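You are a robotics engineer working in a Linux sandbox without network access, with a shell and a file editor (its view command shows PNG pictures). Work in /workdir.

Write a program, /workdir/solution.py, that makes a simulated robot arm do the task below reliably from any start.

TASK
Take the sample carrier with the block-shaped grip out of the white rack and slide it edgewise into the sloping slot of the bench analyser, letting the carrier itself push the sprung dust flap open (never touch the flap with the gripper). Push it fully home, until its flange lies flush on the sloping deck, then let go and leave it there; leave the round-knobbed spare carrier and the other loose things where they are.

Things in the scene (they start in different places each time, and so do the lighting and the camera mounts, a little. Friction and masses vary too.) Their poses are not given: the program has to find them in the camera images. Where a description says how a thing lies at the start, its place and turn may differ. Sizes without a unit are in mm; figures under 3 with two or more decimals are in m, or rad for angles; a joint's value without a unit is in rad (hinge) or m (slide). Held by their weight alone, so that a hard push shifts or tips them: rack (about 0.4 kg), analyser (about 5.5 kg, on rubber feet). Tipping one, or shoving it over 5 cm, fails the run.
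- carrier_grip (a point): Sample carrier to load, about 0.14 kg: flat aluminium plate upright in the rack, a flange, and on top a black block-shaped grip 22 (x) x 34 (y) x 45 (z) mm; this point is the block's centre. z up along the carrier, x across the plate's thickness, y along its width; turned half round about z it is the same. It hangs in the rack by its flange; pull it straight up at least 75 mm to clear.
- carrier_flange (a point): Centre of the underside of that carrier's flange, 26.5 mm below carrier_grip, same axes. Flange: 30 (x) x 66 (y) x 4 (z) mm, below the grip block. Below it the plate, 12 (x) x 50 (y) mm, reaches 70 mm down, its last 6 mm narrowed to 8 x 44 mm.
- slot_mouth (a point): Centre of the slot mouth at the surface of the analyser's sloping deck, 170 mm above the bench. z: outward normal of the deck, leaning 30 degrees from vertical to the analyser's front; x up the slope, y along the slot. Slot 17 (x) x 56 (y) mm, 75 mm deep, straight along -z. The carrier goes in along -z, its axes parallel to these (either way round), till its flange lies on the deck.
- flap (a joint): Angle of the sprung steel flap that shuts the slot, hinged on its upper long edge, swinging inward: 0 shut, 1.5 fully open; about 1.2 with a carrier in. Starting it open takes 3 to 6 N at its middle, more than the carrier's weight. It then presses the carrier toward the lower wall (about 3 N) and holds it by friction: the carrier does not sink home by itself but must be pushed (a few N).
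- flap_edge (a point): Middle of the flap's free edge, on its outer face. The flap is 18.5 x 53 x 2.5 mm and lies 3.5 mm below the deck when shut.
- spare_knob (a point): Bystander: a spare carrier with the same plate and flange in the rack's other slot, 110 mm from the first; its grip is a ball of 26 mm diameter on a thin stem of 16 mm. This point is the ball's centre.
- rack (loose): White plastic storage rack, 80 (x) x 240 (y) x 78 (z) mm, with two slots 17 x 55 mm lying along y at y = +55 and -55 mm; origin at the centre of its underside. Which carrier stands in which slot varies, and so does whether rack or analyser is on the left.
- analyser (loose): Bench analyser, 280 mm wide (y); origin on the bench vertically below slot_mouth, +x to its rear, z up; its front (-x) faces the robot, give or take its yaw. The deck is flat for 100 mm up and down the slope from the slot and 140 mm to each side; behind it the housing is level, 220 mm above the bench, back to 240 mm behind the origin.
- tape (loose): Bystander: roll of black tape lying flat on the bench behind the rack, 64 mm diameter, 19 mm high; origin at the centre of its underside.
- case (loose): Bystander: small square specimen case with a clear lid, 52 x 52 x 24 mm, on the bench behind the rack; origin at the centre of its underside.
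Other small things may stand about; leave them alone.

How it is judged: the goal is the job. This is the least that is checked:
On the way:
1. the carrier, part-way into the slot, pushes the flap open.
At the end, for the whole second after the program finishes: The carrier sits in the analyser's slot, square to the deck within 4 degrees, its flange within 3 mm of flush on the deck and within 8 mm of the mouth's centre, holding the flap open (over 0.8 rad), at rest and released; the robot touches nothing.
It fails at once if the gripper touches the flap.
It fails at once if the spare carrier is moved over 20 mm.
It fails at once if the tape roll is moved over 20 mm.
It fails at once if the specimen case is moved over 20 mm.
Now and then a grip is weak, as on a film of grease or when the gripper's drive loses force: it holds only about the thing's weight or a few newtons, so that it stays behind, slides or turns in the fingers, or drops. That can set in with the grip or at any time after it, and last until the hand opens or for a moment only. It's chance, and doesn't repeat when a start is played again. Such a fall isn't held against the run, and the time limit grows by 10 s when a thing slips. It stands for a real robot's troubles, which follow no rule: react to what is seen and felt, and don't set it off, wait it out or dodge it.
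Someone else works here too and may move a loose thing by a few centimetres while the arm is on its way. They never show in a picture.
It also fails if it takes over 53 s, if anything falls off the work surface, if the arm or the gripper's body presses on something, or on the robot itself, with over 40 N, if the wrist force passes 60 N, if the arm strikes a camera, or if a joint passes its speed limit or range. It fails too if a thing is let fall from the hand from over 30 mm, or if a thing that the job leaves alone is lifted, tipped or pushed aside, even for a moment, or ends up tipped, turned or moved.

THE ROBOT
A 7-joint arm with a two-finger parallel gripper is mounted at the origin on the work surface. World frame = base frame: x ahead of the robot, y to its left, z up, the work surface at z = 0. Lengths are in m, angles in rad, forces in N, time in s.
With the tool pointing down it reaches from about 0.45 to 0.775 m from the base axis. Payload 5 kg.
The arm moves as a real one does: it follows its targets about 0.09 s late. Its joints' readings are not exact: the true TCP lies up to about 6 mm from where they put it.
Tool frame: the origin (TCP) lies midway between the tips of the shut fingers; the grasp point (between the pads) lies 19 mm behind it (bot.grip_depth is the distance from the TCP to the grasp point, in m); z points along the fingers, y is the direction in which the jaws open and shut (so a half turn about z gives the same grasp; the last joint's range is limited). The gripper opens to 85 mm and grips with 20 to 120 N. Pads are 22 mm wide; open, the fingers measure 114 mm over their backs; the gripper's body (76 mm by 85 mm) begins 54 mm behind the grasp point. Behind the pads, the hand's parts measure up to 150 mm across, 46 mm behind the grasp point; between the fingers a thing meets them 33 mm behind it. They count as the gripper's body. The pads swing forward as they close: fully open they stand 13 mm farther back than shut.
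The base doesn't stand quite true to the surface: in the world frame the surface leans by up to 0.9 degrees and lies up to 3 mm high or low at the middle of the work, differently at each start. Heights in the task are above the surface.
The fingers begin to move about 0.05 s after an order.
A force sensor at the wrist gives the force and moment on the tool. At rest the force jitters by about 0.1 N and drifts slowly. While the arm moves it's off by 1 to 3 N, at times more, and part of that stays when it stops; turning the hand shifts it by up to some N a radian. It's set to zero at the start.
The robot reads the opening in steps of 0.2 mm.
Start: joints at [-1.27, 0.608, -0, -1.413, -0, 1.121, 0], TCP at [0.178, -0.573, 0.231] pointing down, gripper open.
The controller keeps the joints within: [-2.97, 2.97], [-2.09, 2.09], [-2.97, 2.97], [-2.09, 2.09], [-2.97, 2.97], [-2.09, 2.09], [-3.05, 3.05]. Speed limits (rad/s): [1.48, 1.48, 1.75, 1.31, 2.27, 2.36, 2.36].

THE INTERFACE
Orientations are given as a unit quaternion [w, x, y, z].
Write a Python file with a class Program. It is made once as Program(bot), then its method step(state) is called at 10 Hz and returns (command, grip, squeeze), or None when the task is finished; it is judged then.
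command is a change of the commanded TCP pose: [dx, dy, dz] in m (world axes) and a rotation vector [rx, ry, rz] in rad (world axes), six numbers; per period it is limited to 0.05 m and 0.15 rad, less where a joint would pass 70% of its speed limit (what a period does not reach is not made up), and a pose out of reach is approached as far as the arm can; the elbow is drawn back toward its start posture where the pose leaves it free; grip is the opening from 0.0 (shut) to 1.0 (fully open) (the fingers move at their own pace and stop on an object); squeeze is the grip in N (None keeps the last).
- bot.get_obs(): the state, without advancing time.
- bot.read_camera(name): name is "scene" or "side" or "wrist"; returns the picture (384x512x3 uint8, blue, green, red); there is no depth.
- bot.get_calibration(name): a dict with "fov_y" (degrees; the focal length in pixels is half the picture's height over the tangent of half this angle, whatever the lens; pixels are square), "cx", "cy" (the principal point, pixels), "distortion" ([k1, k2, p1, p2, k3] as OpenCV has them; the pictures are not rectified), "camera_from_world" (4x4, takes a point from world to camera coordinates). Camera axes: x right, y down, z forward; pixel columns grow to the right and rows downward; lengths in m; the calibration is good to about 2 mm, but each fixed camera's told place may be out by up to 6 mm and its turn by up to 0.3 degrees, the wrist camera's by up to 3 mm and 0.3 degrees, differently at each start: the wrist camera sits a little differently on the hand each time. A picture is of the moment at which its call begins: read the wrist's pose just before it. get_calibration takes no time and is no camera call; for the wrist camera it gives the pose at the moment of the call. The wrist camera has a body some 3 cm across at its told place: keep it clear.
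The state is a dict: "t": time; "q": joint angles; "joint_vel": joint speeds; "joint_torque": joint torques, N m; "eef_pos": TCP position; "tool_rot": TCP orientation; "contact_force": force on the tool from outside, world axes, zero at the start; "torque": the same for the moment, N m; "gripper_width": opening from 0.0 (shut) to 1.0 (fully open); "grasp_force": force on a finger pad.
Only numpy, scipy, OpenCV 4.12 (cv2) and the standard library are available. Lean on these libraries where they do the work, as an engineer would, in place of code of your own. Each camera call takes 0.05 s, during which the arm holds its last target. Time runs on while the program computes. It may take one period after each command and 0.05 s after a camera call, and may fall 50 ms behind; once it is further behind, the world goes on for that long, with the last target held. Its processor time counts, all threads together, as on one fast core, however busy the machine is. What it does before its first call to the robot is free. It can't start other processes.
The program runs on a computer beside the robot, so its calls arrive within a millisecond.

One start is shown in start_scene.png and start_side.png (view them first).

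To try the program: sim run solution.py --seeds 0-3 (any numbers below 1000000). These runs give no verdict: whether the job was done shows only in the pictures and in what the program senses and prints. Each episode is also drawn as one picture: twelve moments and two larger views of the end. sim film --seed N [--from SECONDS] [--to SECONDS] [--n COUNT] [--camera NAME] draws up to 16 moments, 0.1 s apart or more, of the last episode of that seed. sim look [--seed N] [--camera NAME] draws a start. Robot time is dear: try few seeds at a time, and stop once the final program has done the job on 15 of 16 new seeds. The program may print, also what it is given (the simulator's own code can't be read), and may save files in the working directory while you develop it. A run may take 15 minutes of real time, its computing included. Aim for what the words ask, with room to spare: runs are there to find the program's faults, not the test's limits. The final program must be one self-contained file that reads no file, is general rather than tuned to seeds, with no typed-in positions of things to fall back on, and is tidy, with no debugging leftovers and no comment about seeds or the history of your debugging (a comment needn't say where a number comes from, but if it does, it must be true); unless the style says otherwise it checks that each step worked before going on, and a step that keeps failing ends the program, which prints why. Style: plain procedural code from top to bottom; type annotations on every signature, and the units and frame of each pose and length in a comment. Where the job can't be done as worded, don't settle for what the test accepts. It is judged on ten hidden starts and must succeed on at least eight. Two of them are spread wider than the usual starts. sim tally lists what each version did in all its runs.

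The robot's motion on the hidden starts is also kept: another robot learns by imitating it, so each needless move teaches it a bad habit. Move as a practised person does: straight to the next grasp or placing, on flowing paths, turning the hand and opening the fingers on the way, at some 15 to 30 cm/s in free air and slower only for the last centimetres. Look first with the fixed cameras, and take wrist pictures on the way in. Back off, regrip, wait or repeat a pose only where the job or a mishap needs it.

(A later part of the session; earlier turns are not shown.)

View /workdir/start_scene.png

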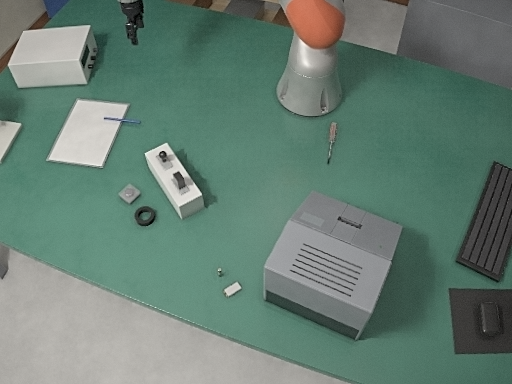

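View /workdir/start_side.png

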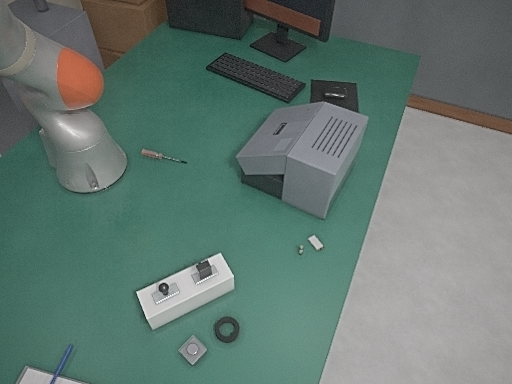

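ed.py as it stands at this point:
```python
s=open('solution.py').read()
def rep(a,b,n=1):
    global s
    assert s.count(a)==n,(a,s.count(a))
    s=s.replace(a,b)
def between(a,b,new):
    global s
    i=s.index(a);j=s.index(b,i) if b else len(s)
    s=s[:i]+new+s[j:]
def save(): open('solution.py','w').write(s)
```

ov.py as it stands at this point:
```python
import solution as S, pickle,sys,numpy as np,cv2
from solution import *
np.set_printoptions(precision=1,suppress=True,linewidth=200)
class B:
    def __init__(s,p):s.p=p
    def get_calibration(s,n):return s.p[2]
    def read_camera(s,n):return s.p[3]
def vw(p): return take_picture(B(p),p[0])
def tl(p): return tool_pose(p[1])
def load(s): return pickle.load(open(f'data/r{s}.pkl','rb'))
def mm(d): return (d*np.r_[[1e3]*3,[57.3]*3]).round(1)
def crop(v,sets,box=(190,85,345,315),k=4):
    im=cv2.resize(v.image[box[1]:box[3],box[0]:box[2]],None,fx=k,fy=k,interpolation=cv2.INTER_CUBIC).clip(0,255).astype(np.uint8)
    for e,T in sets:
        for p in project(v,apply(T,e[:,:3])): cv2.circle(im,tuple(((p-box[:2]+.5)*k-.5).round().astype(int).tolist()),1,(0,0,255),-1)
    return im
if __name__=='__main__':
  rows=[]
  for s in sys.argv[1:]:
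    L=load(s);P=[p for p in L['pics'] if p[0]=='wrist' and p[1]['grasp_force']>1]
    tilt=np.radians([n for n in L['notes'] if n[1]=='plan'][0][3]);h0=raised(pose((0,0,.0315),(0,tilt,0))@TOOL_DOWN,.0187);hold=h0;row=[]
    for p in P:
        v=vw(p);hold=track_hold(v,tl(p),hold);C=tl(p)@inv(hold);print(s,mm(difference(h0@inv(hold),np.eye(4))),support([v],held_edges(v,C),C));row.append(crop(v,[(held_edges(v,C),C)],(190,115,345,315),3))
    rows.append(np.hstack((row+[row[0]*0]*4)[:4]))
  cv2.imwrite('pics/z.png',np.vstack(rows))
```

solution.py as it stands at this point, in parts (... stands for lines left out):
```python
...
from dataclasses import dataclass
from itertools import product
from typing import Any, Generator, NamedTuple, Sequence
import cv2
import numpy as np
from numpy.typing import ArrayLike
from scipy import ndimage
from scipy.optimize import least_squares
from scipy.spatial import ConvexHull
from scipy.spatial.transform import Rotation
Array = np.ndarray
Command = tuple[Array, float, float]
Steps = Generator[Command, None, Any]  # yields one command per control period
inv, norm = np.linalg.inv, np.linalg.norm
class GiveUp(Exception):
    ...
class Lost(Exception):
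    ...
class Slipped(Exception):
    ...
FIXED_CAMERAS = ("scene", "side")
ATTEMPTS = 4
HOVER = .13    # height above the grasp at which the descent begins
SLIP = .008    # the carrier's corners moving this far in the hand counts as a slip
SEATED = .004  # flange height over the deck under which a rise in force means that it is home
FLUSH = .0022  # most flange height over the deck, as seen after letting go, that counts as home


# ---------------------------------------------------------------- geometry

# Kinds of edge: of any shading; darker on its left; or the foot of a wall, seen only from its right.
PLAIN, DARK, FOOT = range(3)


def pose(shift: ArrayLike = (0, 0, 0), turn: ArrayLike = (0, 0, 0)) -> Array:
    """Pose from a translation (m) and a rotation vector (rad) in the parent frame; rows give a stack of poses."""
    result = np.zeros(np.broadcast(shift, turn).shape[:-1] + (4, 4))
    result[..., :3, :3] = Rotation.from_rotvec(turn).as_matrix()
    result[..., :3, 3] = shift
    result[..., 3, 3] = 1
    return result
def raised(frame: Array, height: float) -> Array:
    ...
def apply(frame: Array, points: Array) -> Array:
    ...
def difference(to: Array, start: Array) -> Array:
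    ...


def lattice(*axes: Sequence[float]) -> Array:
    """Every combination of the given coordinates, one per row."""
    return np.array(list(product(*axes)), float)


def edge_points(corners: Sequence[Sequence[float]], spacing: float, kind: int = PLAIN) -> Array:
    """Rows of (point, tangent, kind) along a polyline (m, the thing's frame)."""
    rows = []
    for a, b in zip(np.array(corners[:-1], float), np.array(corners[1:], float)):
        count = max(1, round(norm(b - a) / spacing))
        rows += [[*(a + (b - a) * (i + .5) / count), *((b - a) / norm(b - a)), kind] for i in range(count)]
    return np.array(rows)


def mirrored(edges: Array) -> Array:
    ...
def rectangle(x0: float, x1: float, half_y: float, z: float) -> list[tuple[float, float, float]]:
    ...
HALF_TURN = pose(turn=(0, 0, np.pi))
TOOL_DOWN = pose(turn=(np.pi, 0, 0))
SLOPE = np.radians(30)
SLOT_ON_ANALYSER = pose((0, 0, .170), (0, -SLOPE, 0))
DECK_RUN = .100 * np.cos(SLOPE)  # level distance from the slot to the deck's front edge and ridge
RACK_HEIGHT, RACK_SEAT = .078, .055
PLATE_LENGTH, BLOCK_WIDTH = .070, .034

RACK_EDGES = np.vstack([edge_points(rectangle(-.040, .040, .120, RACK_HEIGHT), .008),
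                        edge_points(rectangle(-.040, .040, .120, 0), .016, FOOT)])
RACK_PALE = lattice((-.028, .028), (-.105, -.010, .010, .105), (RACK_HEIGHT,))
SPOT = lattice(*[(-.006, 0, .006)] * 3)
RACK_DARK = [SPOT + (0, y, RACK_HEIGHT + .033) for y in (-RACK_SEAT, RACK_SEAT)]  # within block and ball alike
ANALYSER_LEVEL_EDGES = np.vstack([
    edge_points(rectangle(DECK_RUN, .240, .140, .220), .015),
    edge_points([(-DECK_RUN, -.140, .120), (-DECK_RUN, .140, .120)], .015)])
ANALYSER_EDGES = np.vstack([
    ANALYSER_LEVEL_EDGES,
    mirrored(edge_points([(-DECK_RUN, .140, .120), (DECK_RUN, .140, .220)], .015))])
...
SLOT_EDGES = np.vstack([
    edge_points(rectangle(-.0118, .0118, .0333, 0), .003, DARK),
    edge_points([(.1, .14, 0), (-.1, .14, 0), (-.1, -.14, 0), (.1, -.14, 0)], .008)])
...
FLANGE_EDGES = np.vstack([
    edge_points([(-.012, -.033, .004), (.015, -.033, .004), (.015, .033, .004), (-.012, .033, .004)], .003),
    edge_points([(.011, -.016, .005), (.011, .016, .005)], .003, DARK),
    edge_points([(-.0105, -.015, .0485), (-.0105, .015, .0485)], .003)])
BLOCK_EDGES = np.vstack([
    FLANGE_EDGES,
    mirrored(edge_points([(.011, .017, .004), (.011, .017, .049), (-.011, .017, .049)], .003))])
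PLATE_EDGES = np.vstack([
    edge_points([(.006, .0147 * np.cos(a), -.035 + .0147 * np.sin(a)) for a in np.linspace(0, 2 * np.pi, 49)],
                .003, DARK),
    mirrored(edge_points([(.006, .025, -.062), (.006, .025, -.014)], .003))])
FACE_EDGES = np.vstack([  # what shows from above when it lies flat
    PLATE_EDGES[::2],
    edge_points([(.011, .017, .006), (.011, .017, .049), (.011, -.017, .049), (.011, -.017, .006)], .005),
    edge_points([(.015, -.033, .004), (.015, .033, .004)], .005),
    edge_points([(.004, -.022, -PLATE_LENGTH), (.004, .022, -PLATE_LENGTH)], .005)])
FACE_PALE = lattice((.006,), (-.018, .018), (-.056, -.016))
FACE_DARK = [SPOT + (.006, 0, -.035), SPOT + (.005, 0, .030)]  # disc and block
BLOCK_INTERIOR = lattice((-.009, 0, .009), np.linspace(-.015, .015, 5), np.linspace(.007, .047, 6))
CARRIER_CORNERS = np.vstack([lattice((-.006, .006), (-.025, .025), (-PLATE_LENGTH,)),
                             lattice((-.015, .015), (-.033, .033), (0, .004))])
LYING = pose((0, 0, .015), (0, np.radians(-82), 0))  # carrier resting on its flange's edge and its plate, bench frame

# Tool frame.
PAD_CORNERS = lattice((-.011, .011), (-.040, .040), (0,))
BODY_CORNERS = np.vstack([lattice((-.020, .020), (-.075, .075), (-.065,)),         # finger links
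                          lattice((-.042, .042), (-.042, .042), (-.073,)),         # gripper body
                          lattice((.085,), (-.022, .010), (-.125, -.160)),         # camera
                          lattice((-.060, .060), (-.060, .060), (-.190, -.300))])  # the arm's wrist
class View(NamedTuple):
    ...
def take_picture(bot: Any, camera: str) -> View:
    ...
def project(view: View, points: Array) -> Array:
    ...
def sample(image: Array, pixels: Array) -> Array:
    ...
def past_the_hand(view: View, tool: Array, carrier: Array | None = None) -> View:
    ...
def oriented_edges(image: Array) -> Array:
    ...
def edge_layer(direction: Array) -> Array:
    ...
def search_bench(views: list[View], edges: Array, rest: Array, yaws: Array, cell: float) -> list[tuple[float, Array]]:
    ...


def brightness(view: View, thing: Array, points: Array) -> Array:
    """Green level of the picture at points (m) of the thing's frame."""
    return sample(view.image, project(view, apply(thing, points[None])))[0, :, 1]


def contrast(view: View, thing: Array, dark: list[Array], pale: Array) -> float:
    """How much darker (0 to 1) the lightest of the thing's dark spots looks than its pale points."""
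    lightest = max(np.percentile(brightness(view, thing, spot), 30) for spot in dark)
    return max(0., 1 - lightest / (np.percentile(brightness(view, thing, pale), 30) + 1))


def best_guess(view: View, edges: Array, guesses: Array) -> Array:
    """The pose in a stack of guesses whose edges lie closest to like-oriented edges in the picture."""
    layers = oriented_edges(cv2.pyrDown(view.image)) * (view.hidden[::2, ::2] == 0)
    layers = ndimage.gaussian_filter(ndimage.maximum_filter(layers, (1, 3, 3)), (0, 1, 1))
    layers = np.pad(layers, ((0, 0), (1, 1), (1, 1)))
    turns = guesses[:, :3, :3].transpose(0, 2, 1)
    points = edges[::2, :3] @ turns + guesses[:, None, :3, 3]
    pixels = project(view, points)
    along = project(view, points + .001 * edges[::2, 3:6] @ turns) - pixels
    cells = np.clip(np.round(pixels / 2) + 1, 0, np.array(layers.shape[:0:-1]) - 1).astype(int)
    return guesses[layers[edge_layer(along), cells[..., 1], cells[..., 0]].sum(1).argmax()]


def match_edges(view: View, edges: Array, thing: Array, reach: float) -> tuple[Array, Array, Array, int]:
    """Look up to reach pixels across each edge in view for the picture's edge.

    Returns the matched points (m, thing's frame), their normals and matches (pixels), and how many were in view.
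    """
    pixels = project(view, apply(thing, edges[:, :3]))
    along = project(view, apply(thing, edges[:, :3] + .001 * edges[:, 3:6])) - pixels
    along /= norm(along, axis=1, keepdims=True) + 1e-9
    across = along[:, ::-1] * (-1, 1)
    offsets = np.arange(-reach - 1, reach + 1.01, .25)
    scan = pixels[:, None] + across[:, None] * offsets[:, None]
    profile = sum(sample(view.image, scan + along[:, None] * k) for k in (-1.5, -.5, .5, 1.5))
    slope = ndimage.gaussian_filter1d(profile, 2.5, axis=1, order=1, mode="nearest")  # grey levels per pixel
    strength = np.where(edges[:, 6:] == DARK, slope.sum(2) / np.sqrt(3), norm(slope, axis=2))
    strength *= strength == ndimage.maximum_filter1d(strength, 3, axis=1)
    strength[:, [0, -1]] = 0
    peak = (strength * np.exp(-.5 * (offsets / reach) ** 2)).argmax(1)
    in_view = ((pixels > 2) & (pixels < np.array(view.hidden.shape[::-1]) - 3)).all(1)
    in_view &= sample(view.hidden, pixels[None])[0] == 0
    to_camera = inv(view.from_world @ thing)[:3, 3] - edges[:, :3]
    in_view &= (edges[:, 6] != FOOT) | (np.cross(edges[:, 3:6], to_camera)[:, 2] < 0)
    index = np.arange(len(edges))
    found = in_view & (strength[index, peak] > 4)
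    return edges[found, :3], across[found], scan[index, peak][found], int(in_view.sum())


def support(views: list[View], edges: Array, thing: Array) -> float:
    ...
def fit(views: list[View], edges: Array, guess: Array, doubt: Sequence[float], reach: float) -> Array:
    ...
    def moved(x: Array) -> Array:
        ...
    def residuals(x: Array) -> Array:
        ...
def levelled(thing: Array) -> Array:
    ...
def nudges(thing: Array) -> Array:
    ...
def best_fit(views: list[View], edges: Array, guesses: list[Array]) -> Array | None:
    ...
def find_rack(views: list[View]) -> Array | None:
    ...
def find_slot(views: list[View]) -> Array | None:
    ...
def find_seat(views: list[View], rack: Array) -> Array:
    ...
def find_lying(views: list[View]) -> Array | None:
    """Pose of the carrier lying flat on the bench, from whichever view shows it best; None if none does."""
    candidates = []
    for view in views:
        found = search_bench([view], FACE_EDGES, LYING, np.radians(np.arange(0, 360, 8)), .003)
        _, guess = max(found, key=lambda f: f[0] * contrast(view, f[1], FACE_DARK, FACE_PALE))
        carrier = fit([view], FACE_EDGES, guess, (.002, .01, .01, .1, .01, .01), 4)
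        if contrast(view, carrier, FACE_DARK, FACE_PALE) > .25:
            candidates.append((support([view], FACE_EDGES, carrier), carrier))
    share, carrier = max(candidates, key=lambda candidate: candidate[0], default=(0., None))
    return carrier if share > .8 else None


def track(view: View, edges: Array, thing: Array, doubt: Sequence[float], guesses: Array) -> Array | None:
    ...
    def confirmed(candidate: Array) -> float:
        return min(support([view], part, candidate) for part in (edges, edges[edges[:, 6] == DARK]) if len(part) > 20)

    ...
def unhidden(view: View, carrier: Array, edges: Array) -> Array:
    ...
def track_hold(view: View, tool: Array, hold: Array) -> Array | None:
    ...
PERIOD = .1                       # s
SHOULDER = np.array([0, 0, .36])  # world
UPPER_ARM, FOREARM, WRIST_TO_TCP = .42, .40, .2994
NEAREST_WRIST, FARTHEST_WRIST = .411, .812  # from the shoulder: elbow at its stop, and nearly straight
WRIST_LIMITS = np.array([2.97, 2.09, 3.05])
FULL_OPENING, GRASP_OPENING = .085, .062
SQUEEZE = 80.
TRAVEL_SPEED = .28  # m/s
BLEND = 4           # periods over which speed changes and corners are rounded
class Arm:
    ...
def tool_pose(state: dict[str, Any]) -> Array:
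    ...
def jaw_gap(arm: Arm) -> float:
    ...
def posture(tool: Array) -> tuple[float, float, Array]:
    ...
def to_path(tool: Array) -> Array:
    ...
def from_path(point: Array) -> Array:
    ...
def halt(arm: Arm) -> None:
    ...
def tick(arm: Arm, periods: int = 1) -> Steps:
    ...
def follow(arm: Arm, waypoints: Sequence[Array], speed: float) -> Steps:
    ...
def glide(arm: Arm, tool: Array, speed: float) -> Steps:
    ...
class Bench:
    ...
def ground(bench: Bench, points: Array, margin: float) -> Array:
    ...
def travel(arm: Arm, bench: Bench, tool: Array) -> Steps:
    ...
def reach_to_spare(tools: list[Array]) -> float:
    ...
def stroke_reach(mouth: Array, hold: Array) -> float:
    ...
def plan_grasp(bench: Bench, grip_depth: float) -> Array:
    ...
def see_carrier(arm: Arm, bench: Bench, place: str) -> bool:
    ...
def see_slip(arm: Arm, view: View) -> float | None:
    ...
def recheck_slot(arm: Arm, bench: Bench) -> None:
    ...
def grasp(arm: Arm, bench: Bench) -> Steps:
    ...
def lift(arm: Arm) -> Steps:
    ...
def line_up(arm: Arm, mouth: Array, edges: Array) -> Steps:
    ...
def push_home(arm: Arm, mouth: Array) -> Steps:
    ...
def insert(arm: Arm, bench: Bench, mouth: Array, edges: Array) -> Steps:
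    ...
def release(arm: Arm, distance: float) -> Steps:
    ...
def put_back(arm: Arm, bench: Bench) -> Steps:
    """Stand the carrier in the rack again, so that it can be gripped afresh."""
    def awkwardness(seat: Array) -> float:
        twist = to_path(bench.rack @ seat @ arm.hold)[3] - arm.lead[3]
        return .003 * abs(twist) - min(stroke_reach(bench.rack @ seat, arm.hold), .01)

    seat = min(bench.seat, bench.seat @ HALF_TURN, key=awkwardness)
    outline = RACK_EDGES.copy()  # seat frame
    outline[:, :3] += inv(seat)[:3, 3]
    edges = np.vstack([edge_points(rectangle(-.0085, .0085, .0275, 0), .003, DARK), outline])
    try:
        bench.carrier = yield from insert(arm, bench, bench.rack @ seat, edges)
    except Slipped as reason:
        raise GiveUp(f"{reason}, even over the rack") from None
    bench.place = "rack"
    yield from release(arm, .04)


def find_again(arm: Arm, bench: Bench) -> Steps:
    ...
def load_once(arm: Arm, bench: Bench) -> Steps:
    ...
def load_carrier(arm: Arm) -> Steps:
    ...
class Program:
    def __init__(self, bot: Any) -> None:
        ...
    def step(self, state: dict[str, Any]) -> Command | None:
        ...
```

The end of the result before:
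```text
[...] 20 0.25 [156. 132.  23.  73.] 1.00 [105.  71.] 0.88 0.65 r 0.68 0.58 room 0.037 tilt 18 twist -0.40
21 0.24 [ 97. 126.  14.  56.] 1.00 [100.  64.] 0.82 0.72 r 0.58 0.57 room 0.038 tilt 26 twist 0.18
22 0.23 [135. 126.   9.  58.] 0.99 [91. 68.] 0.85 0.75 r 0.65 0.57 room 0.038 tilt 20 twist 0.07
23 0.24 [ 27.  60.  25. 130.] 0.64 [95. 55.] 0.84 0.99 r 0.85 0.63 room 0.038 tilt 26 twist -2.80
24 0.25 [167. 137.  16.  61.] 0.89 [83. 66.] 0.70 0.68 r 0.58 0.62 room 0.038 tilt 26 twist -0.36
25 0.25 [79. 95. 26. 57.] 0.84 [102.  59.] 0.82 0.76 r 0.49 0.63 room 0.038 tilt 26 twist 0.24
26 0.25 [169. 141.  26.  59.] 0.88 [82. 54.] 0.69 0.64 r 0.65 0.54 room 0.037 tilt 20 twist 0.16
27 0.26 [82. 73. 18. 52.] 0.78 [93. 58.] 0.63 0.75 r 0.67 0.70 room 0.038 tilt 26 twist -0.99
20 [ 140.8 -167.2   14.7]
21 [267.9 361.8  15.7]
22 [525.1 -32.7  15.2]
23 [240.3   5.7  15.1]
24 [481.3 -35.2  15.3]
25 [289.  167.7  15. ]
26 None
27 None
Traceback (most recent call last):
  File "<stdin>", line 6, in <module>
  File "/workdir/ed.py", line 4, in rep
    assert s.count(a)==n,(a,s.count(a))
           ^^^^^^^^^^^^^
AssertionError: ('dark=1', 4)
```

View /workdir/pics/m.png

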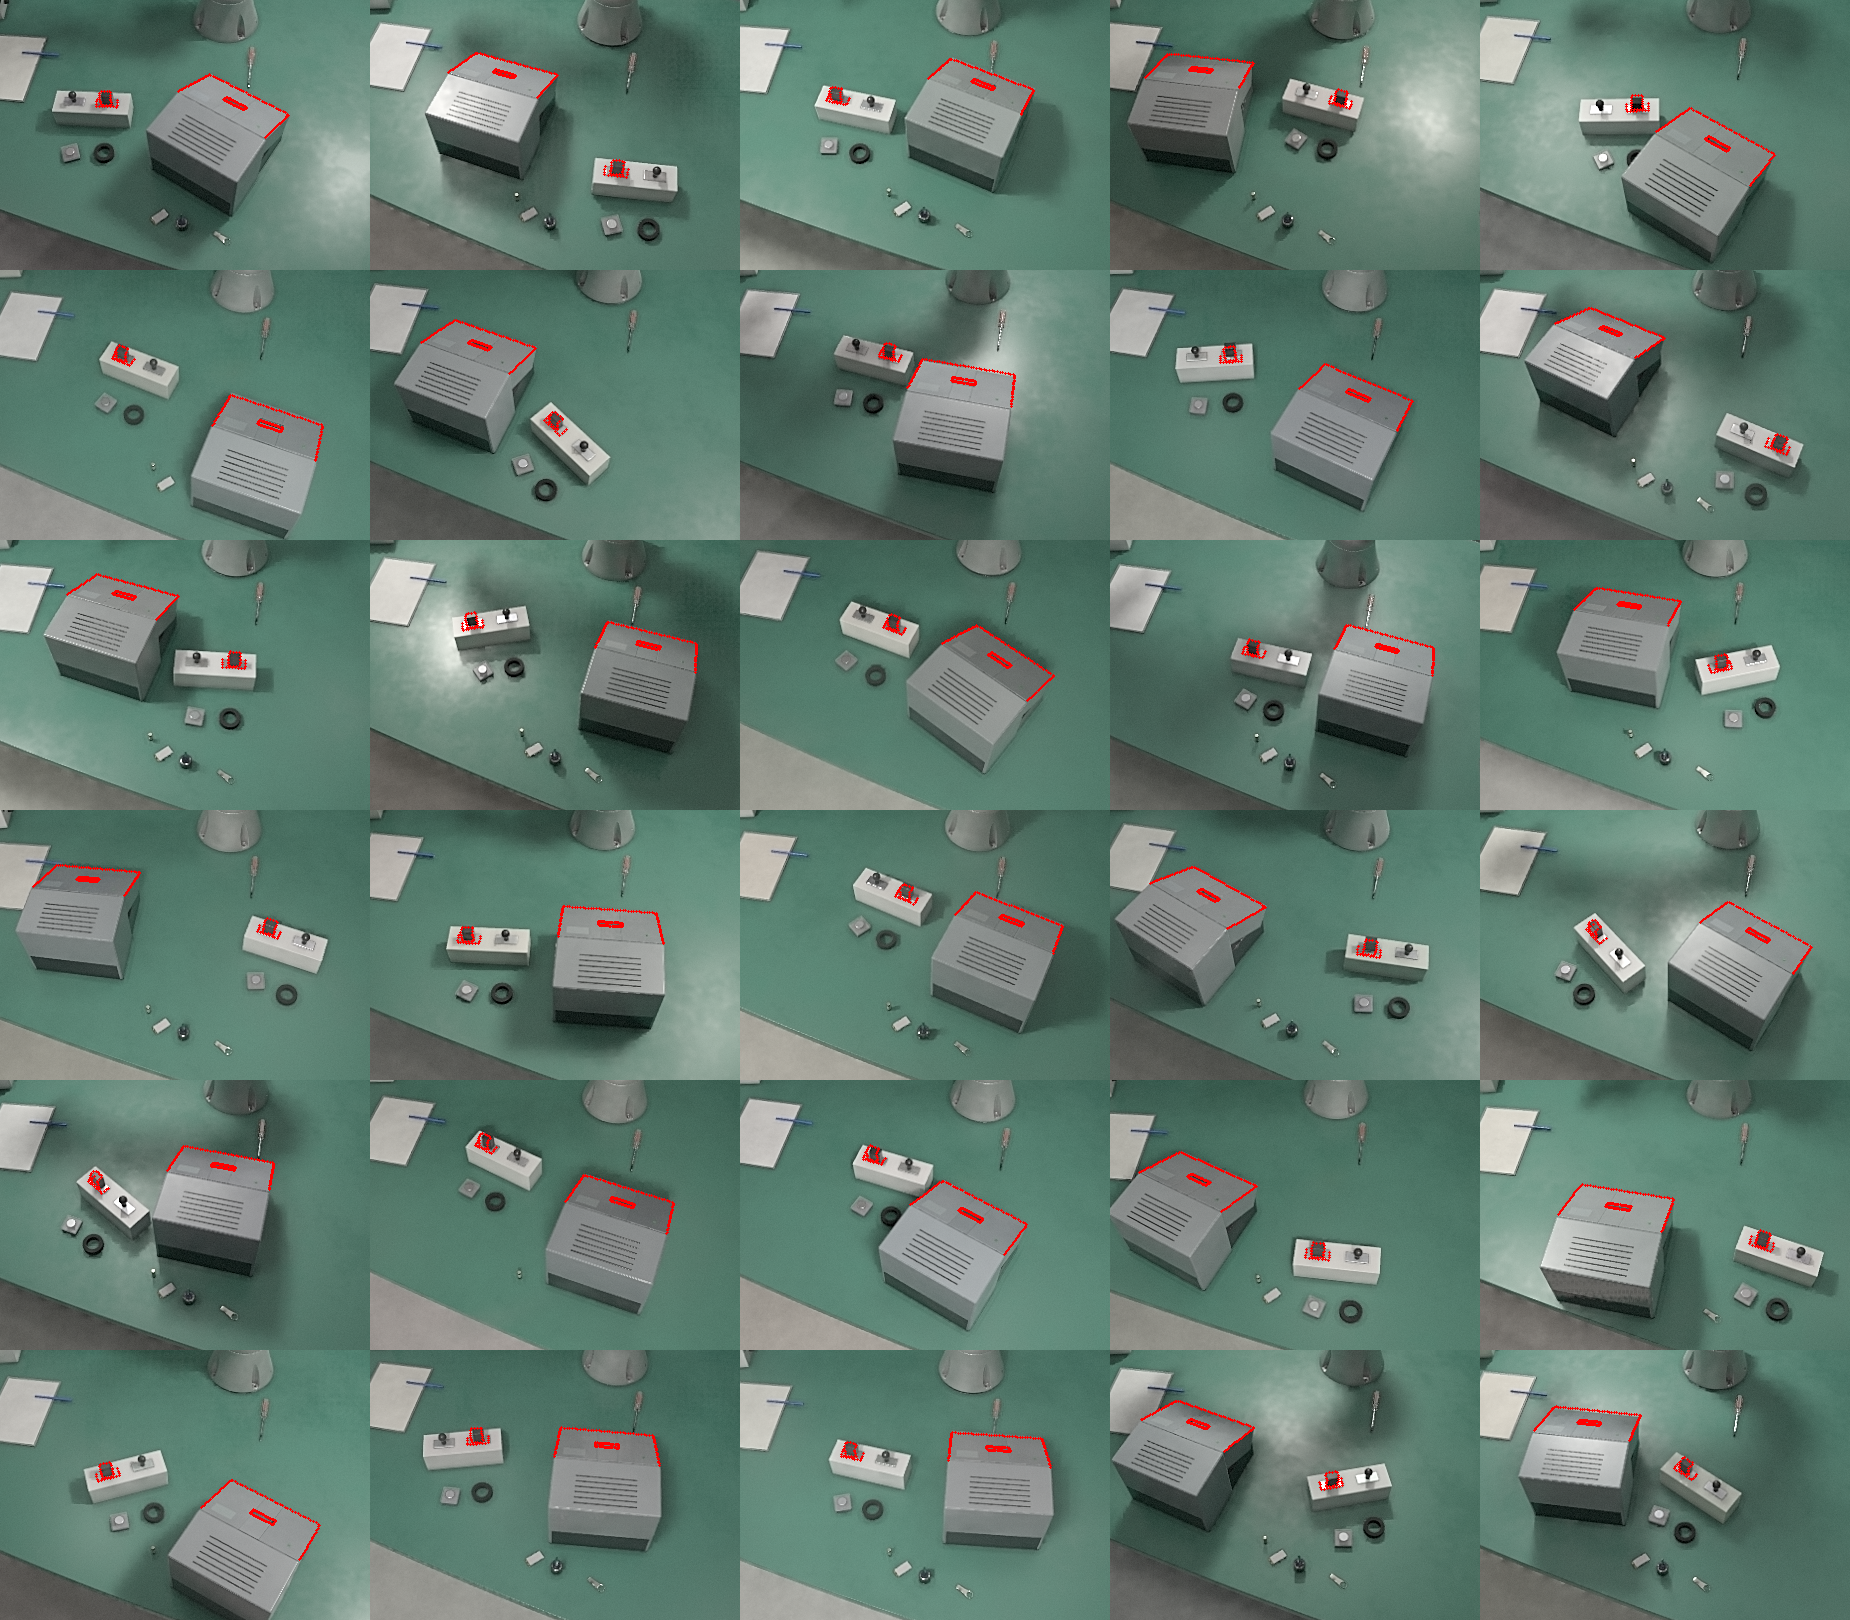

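```bash
cd /workdir; python3 - <<'E'
from ed import *
between("def edge_points","    rows = []",'''def edge_points(corners: Sequence[Sequence[float]], spacing: float, kind: int = PLAIN) -> Array:
    """Rows of (point, tangent, kind) along a polyline (m, the thing's frame)."""
''')
rep("norm(b - a)), dark]","norm(b - a)), kind]")
rep("dark=1","DARK",4)
rep("def pose(","""# Kinds of edge: of any shading; darker on its left; or the foot of a wall, seen only from its right.
PLAIN, DARK, FOOT = range(3)


def pose(""")
rep("RACK_EDGES = edge_points(rectangle(-.040, .040, .120, RACK_HEIGHT), .008)","""RACK_EDGES = np.vstack([edge_points(rectangle(-.040, .040, .120, RACK_HEIGHT), .008),
                        edge_points(rectangle(-.040, .040, .120, 0), .016, FOOT)])""")
rep("RACK_DARK = lattice((0,), (-RACK_SEAT, RACK_SEAT), (RACK_HEIGHT + .033,))  # within both the block and the ball","""SPOT = lattice(*[(-.006, 0, .006)] * 3)
RACK_DARK = [SPOT + (0, y, RACK_HEIGHT + .033) for y in (-RACK_SEAT, RACK_SEAT)]  # within block and ball alike""")
rep("FACE_DARK = np.array([(.006, 0, -.035), (.011, 0, .030)])","FACE_DARK = [SPOT + (.006, 0, -.035), SPOT + (.005, 0, .030)]  # disc and block")
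between("def contrast","def best_guess",'''def contrast(view: View, thing: Array, dark: list[Array], pale: Array) -> float:
    """How much darker (0 to 1) the lightest of the thing's dark spots looks than its pale points."""
    lightest = max(np.percentile(brightness(view, thing, spot), 30) for spot in dark)
    return max(0., 1 - lightest / (np.percentile(brightness(view, thing, pale), 30) + 1))


''')
rep("edges[:, 6:] > 0, slope","edges[:, 6:] == DARK, slope")
rep("edges[edges[:, 6] > 0]","edges[edges[:, 6] == DARK]")
rep("    index = np.arange(len(edges))\n","""    to_camera = inv(view.from_world @ thing)[:3, 3] - edges[:, :3]
    in_view &= (edges[:, 6] != FOOT) | (np.cross(edges[:, 3:6], to_camera)[:, 2] < 0)
    index = np.arange(len(edges))
""")
rep("share > .7 else","share > .8 else")
rep("""    outline = np.c_[apply(inv(seat), RACK_EDGES[:, :3]), RACK_EDGES[:, 3:]]  # seat frame
""","""    outline = RACK_EDGES.copy()  # seat frame
    outline[:, :3] += inv(seat)[:3, 3]
""")
save()
E
OMP_NUM_THREADS=1 python3 t2.py | cut -c1-70
cat > t4.py <<'E'
from ov import *
import time
for i in [*range(11),*range(20,27)]:
    L=load(i);V=[vw(p) for p in L['pics'][:2]];r=find_rack(V);seat=find_seat(V,r);out=[]
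    for p in [p for p in L['pics'] if p[0]=='wrist'][:3]:
        v=vw(p);T=tl(p);h=past_the_hand(v,T);t=time.process_time()
        r1=track(h,RACK_EDGES,levelled(r),(.02,.02,.005,.003,.003,.1),nudges(r));t=time.process_time()-t
        if r1 is None: out.append('NONE');continue
        r=r1;moved=pose((.03,-.035,0))@r@pose(turn=(0,0,.15));r2=track(h,RACK_EDGES,levelled(moved),(.02,.02,.005,.003,.003,.1),nudges(moved))
        ss=[]
        for st in(seat,pose((0,-seat[1,3],.078))):
            c=r@st
            if c[:3,0]@T[:3,0]<0:c=c@HALF_TURN
            c1=fit([v],BLOCK_EDGES,c,(.002,.002,.001,.003,.003,.03),4);ss.append(support([v],BLOCK_EDGES,c1))
        out.append('%.2f t%.2f blk %.2f ball %.2f c%.2f mv %s'%(support([h],RACK_EDGES,r),t,*ss,contrast(v,r,RACK_DARK,RACK_PALE),None if r2 is None else round(1e3*norm(r2[:3,3]-r[:3,3]),1)))
    print(i,' | '.join(out))
E
OMP_NUM_THREADS=1 python3 t4.py
```

```text
0 0.30 [158. 157.  41.  85.] 0.57 [79. 62.] 0.74 0.75 r 0.60 0.54 room
1 0.30 [220. 159.  26.  90.] 0.97 [97. 55.] 0.73 0.64 r 0.57 0.47 room
2 0.31 [185. 141.  31.  82.] 0.79 [94. 54.] 0.70 0.75 r 0.52 0.68 room
3 0.31 [212. 161.  21.  69.] 0.87 [95. 68.] 0.81 0.71 r 0.51 0.45 room
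4 0.32 [175. 149.  28.  80.] 0.88 [102.  62.] 0.93 0.78 r 0.59 0.70 ro
5 0.29 [198. 151.  27. 102.] 0.87 [97. 67.] 0.84 0.71 r 0.71 0.44 room
6 0.32 [205. 150.  19.  92.] 0.91 [106.  55.] 0.98 0.56 r 0.56 0.55 ro
7 0.30 [210. 162.  23.  92.] 0.97 [105.  60.] 0.94 0.74 r 0.65 0.55 ro
8 0.33 [138. 139.  22.  62.] 0.68 [78. 47.] 0.75 0.79 r 0.62 0.51 room
9 0.31 [191. 173.  32.  55.] 0.95 [85. 63.] 0.78 0.79 r 0.69 0.56 room
10 0.33 [155. 135.  23.  82.] 0.73 [79. 53.] 0.65 0.68 r 0.55 0.61 roo
11 0.31 [181. 163.  26.  92.] 0.98 [107.  67.] 0.84 0.69 r 0.66 0.48 r
100 0.31 [179. 160.  16.  73.] 0.85 [105.  79.] 0.87 0.73 r 0.59 0.51 
101 0.30 [230. 172.  42.  93.] 0.96 [106.  71.] 0.74 0.77 r 0.67 0.53 
102 0.30 [192. 156.  37.  94.] 0.79 [81. 50.] 0.51 0.78 r 0.62 0.46 ro
103 0.31 [146. 105.  19.  75.] 0.53 [81. 57.] 0.65 0.65 r 0.45 0.60 ro
104 0.31 [240. 153.  37. 107.] 0.53 [81. 58.] 0.69 0.47 r 0.57 0.68 ro
105 0.30 [174. 144.  41.  80.] 0.71 [95. 64.] 0.67 0.75 r 0.55 0.67 ro
106 0.28 [139. 143.  59.  83.] 0.63 [96. 69.] 0.68 0.83 r 0.67 0.60 ro
107 0.26 [193. 155.  33.  64.] 0.74 [87. 58.] 0.62 0.76 r 0.51 0.57 ro
108 0.26 [147. 118.  40.  81.] 0.61 [77. 51.] 0.61 0.80 r 0.56 0.57 ro
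109 0.27 [207. 161.  12.  50.] 0.98 [108.  75.] 0.91 0.63 r 0.71 0.51 
110 0.27 [217. 154.  44. 118.] 0.82 [92. 75.] 0.62 0.74 r 0.53 0.50 ro
111 0.28 [229. 151.  40.  80.] 0.72 [102.  55.] 0.77 0.77 r 0.61 0.52 
112 0.27 [180. 144.  73.  70.] 0.98 [104.  61.] 0.81 0.75 r 0.53 0.58 
113 0.27 [215. 152.  22.  99.] 0.93 [104.  52.] 0.89 0.51 r 0.56 0.51 
114 0.25 [184. 139.  42.  86.] 0.85 [94. 64.] 0.85 0.78 r 0.55 0.47 ro
115 0.26 [170. 140.  18.  68.] 0.95 [100.  71.] 0.72 0.73 r 0.53 0.60 
116 0.28 [191. 174.  39.  67.] 0.91 [94. 55.] 0.89 0.75 r 0.69 0.55 ro
117 0.30 [143. 118.  45.  59.] 0.65 [72. 54.] 0.71 0.81 r 0.45 0.53 ro
118 0.32 [180. 130.  28.  73.] 0.59 [88. 61.] 0.65 0.64 r 0.58 0.65 ro
119 0.31 [153. 158.  28.  92.] 0.91 [92. 61.] 0.62 0.68 r 0.68 0.58 ro
120 0.31 [187. 156.  24.  83.] 0.90 [83. 51.] 0.61 0.78 r 0.65 0.48 ro
121 0.31 [164. 131.  13.  89.] 0.53 [94. 52.] 0.70 0.75 r 0.53 0.56 ro
122 0.30 [213. 163.  58.  85.] 0.85 [91. 55.] 0.69 0.73 r 0.51 0.61 ro
123 0.30 [210. 160.  28.  58.] 0.80 [91. 57.] 0.70 0.74 r 0.70 0.65 ro
124 0.31 [219. 162.  31.  75.] 0.75 [76. 55.] 0.64 0.71 r 0.68 0.68 ro
125 0.31 [188. 147.  47.  72.] 0.88 [88. 54.] 0.92 0.67 r 0.67 0.70 ro
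126 0.32 [200. 157.  46.  83.] 0.80 [92. 51.] 0.61 0.84 r 0.61 0.51 ro
127 0.31 [165. 143.  29. 108.] 0.78 [90. 54.] 0.71 0.80 r 0.58 0.48 ro
128 0.32 [164. 140.  27.  82.] 0.65 [88. 59.] 0.71 0.68 r 0.58 0.65 ro
129 0.31 [162. 139.  28.  79.] 0.68 [95. 64.] 0.72 0.72 r 0.53 0.58 ro
20 0.30 [220. 169.  20.  97.] 0.97 [105.  71.] 0.88 0.65 r 0.68 0.58 r
21 0.30 [196. 161.  32.  76.] 0.99 [100.  64.] 0.82 0.72 r 0.58 0.57 r
22 0.31 [220. 173.  58. 111.] 0.99 [91. 68.] 0.85 0.75 r 0.65 0.57 roo
23 0.34 [219. 175.  50.  85.] 0.92 [95. 55.] 0.84 0.77 r 0.62 0.63 roo
24 0.33 [200. 161.  28. 127.] 0.88 [83. 66.] 0.70 0.67 r 0.58 0.62 roo
25 0.32 [166. 128.  38.  70.] 0.85 [102.  59.] 0.82 0.76 r 0.49 0.63 r
26 0.31 [219. 167.  45.  73.] 0.89 [82. 54.] 0.69 0.70 r 0.65 0.54 roo
27 0.30 [141. 107.  36.  57.] 0.72 [93. 58.] 0.63 0.74 r 0.67 0.70 roo
20 [ 140.8 -167.2   14.7]
21 [267.9 361.8  15.7]
22 [525.1 -32.7  15.2]
23 [240.3   5.7  15.1]
24 [481.3 -35.2  15.3]
25 [289.  167.7  15. ]
26 None
27 None
0 0.95 t0.02 blk 0.85 ball 0.44 c0.65 mv 0.1 | 0.90 t0.01 blk 0.91 ball 0.45 c0.68 mv 48.2 | 0.95 t0.01 blk 0.97 ball 0.45 c0.76 mv 0.2
1 0.82 t0.02 blk 0.88 ball 0.50 c0.57 mv 0.3 | 0.82 t0.01 blk 0.94 ball 0.53 c0.64 mv 0.5 | 0.87 t0.11 blk 0.98 ball 0.50 c0.71 mv 0.4
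2 0.96 t0.04 blk 0.84 ball 0.51 c0.68 mv 0.2 | 0.92 t0.01 blk 0.93 ball 0.48 c0.72 mv 0.2 | 0.92 t0.01 blk 0.98 ball 0.49 c0.82 mv 0.4
3 0.93 t0.02 blk 0.70 ball 0.52 c0.66 mv 0.1 | 0.92 t0.01 blk 0.84 ball 0.50 c0.72 mv 0.1 | 0.90 t0.01 blk 0.83 ball 0.42 c0.74 mv 0.1
4 0.94 t0.01 blk 0.90 ball 0.57 c0.69 mv 0.2 | 0.87 t0.01 blk 0.94 ball 0.48 c0.64 mv 0.3 | 0.87 t0.01 blk 0.90 ball 0.51 c0.66 mv 0.3
5 0.91 t0.01 blk 0.83 ball 0.50 c0.58 mv 0.2 | 0.88 t0.01 blk 0.83 ball 0.50 c0.70 mv 0.2 | 0.83 t0.01 blk 0.89 ball 0.48 c0.72 mv 0.4
6 0.91 t0.01 blk 0.98 ball 0.40 c0.70 mv 1.0 | 0.82 t0.09 blk 0.97 ball 0.44 c0.77 mv 0.3 | 0.78 t0.12 blk 1.00 ball 0.43 c0.80 mv 0.3
7 0.97 t0.01 blk 1.00 ball 0.47 c0.62 mv 0.1 | 0.92 t0.01 blk 0.97 ball 0.40 c0.66 mv 0.1 | 0.94 t0.01 blk 0.98 ball 0.34 c0.69 mv 0.0
8 0.93 t0.02 blk 0.97 ball 0.57 c0.72 mv 0.2 | 0.88 t0.01 blk 0.95 ball 0.47 c0.75 mv 0.2 | 0.86 t0.10 blk 0.97 ball 0.50 c0.84 mv 0.4
9 0.95 t0.01 blk 0.85 ball 0.45 c0.34 mv 0.6 | 0.93 t0.01 blk 0.89 ball 0.44 c0.33 mv 0.2 | 0.98 t0.01 blk 0.92 ball 0.43 c0.39 mv 0.3
10 0.86 t0.01 blk 0.95 ball 0.45 c0.67 mv 0.3 | 0.91 t0.01 blk 0.95 ball 0.50 c0.71 mv 0.4 | 0.81 t0.01 blk 0.91 ball 0.50 c0.81 mv 0.6
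20 0.99 t0.01 blk 0.91 ball 0.58 c0.61 mv 0.1 | 0.91 t0.01 blk 0.87 ball 0.50 c0.61 mv 0.0 | 1.00 t0.01 blk 0.93 ball 0.50 c0.69 mv 0.0
21 0.88 t0.01 blk 0.71 ball 0.50 c0.63 mv 0.4 | 0.83 t0.01 blk 0.72 ball 0.35 c0.65 mv 0.4 | 0.70 t0.10 blk 0.81 ball 0.45 c0.74 mv 0.6
22 1.00 t0.01 blk 0.89 ball 0.43 c0.62 mv 0.7 | 0.92 t0.01 blk 0.98 ball 0.45 c0.67 mv 0.2 | 0.94 t0.01 blk 0.95 ball 0.49 c0.69 mv 0.3
23 0.93 t0.01 blk 0.77 ball 0.65 c0.65 mv 0.3 | 0.91 t0.01 blk 0.82 ball 0.50 c0.64 mv 0.2 | 0.93 t0.01 blk 0.90 ball 0.54 c0.69 mv 0.3
24 0.95 t0.01 blk 0.93 ball 0.51 c0.59 mv 0.2 | 0.92 t0.01 blk 0.87 ball 0.38 c0.67 mv 0.1 | 0.88 t0.01 blk 0.98 ball 0.46 c0.78 mv 0.1
25 0.97 t0.01 blk 0.85 ball 0.52 c0.60 mv 0.3 | 0.82 t0.01 blk 0.85 ball 0.43 c0.66 mv 0.5 | 0.74 t0.10 blk 0.96 ball 0.34 c0.70 mv 0.5
26 0.96 t0.01 blk 0.67 ball 0.46 c0.64 mv 0.9 | 0.91 t0.01 blk 1.00 ball 0.44 c0.66 mv 0.2 | 0.98 t0.01 blk 1.00 ball 0.52 c0.74 mv 0.2
```

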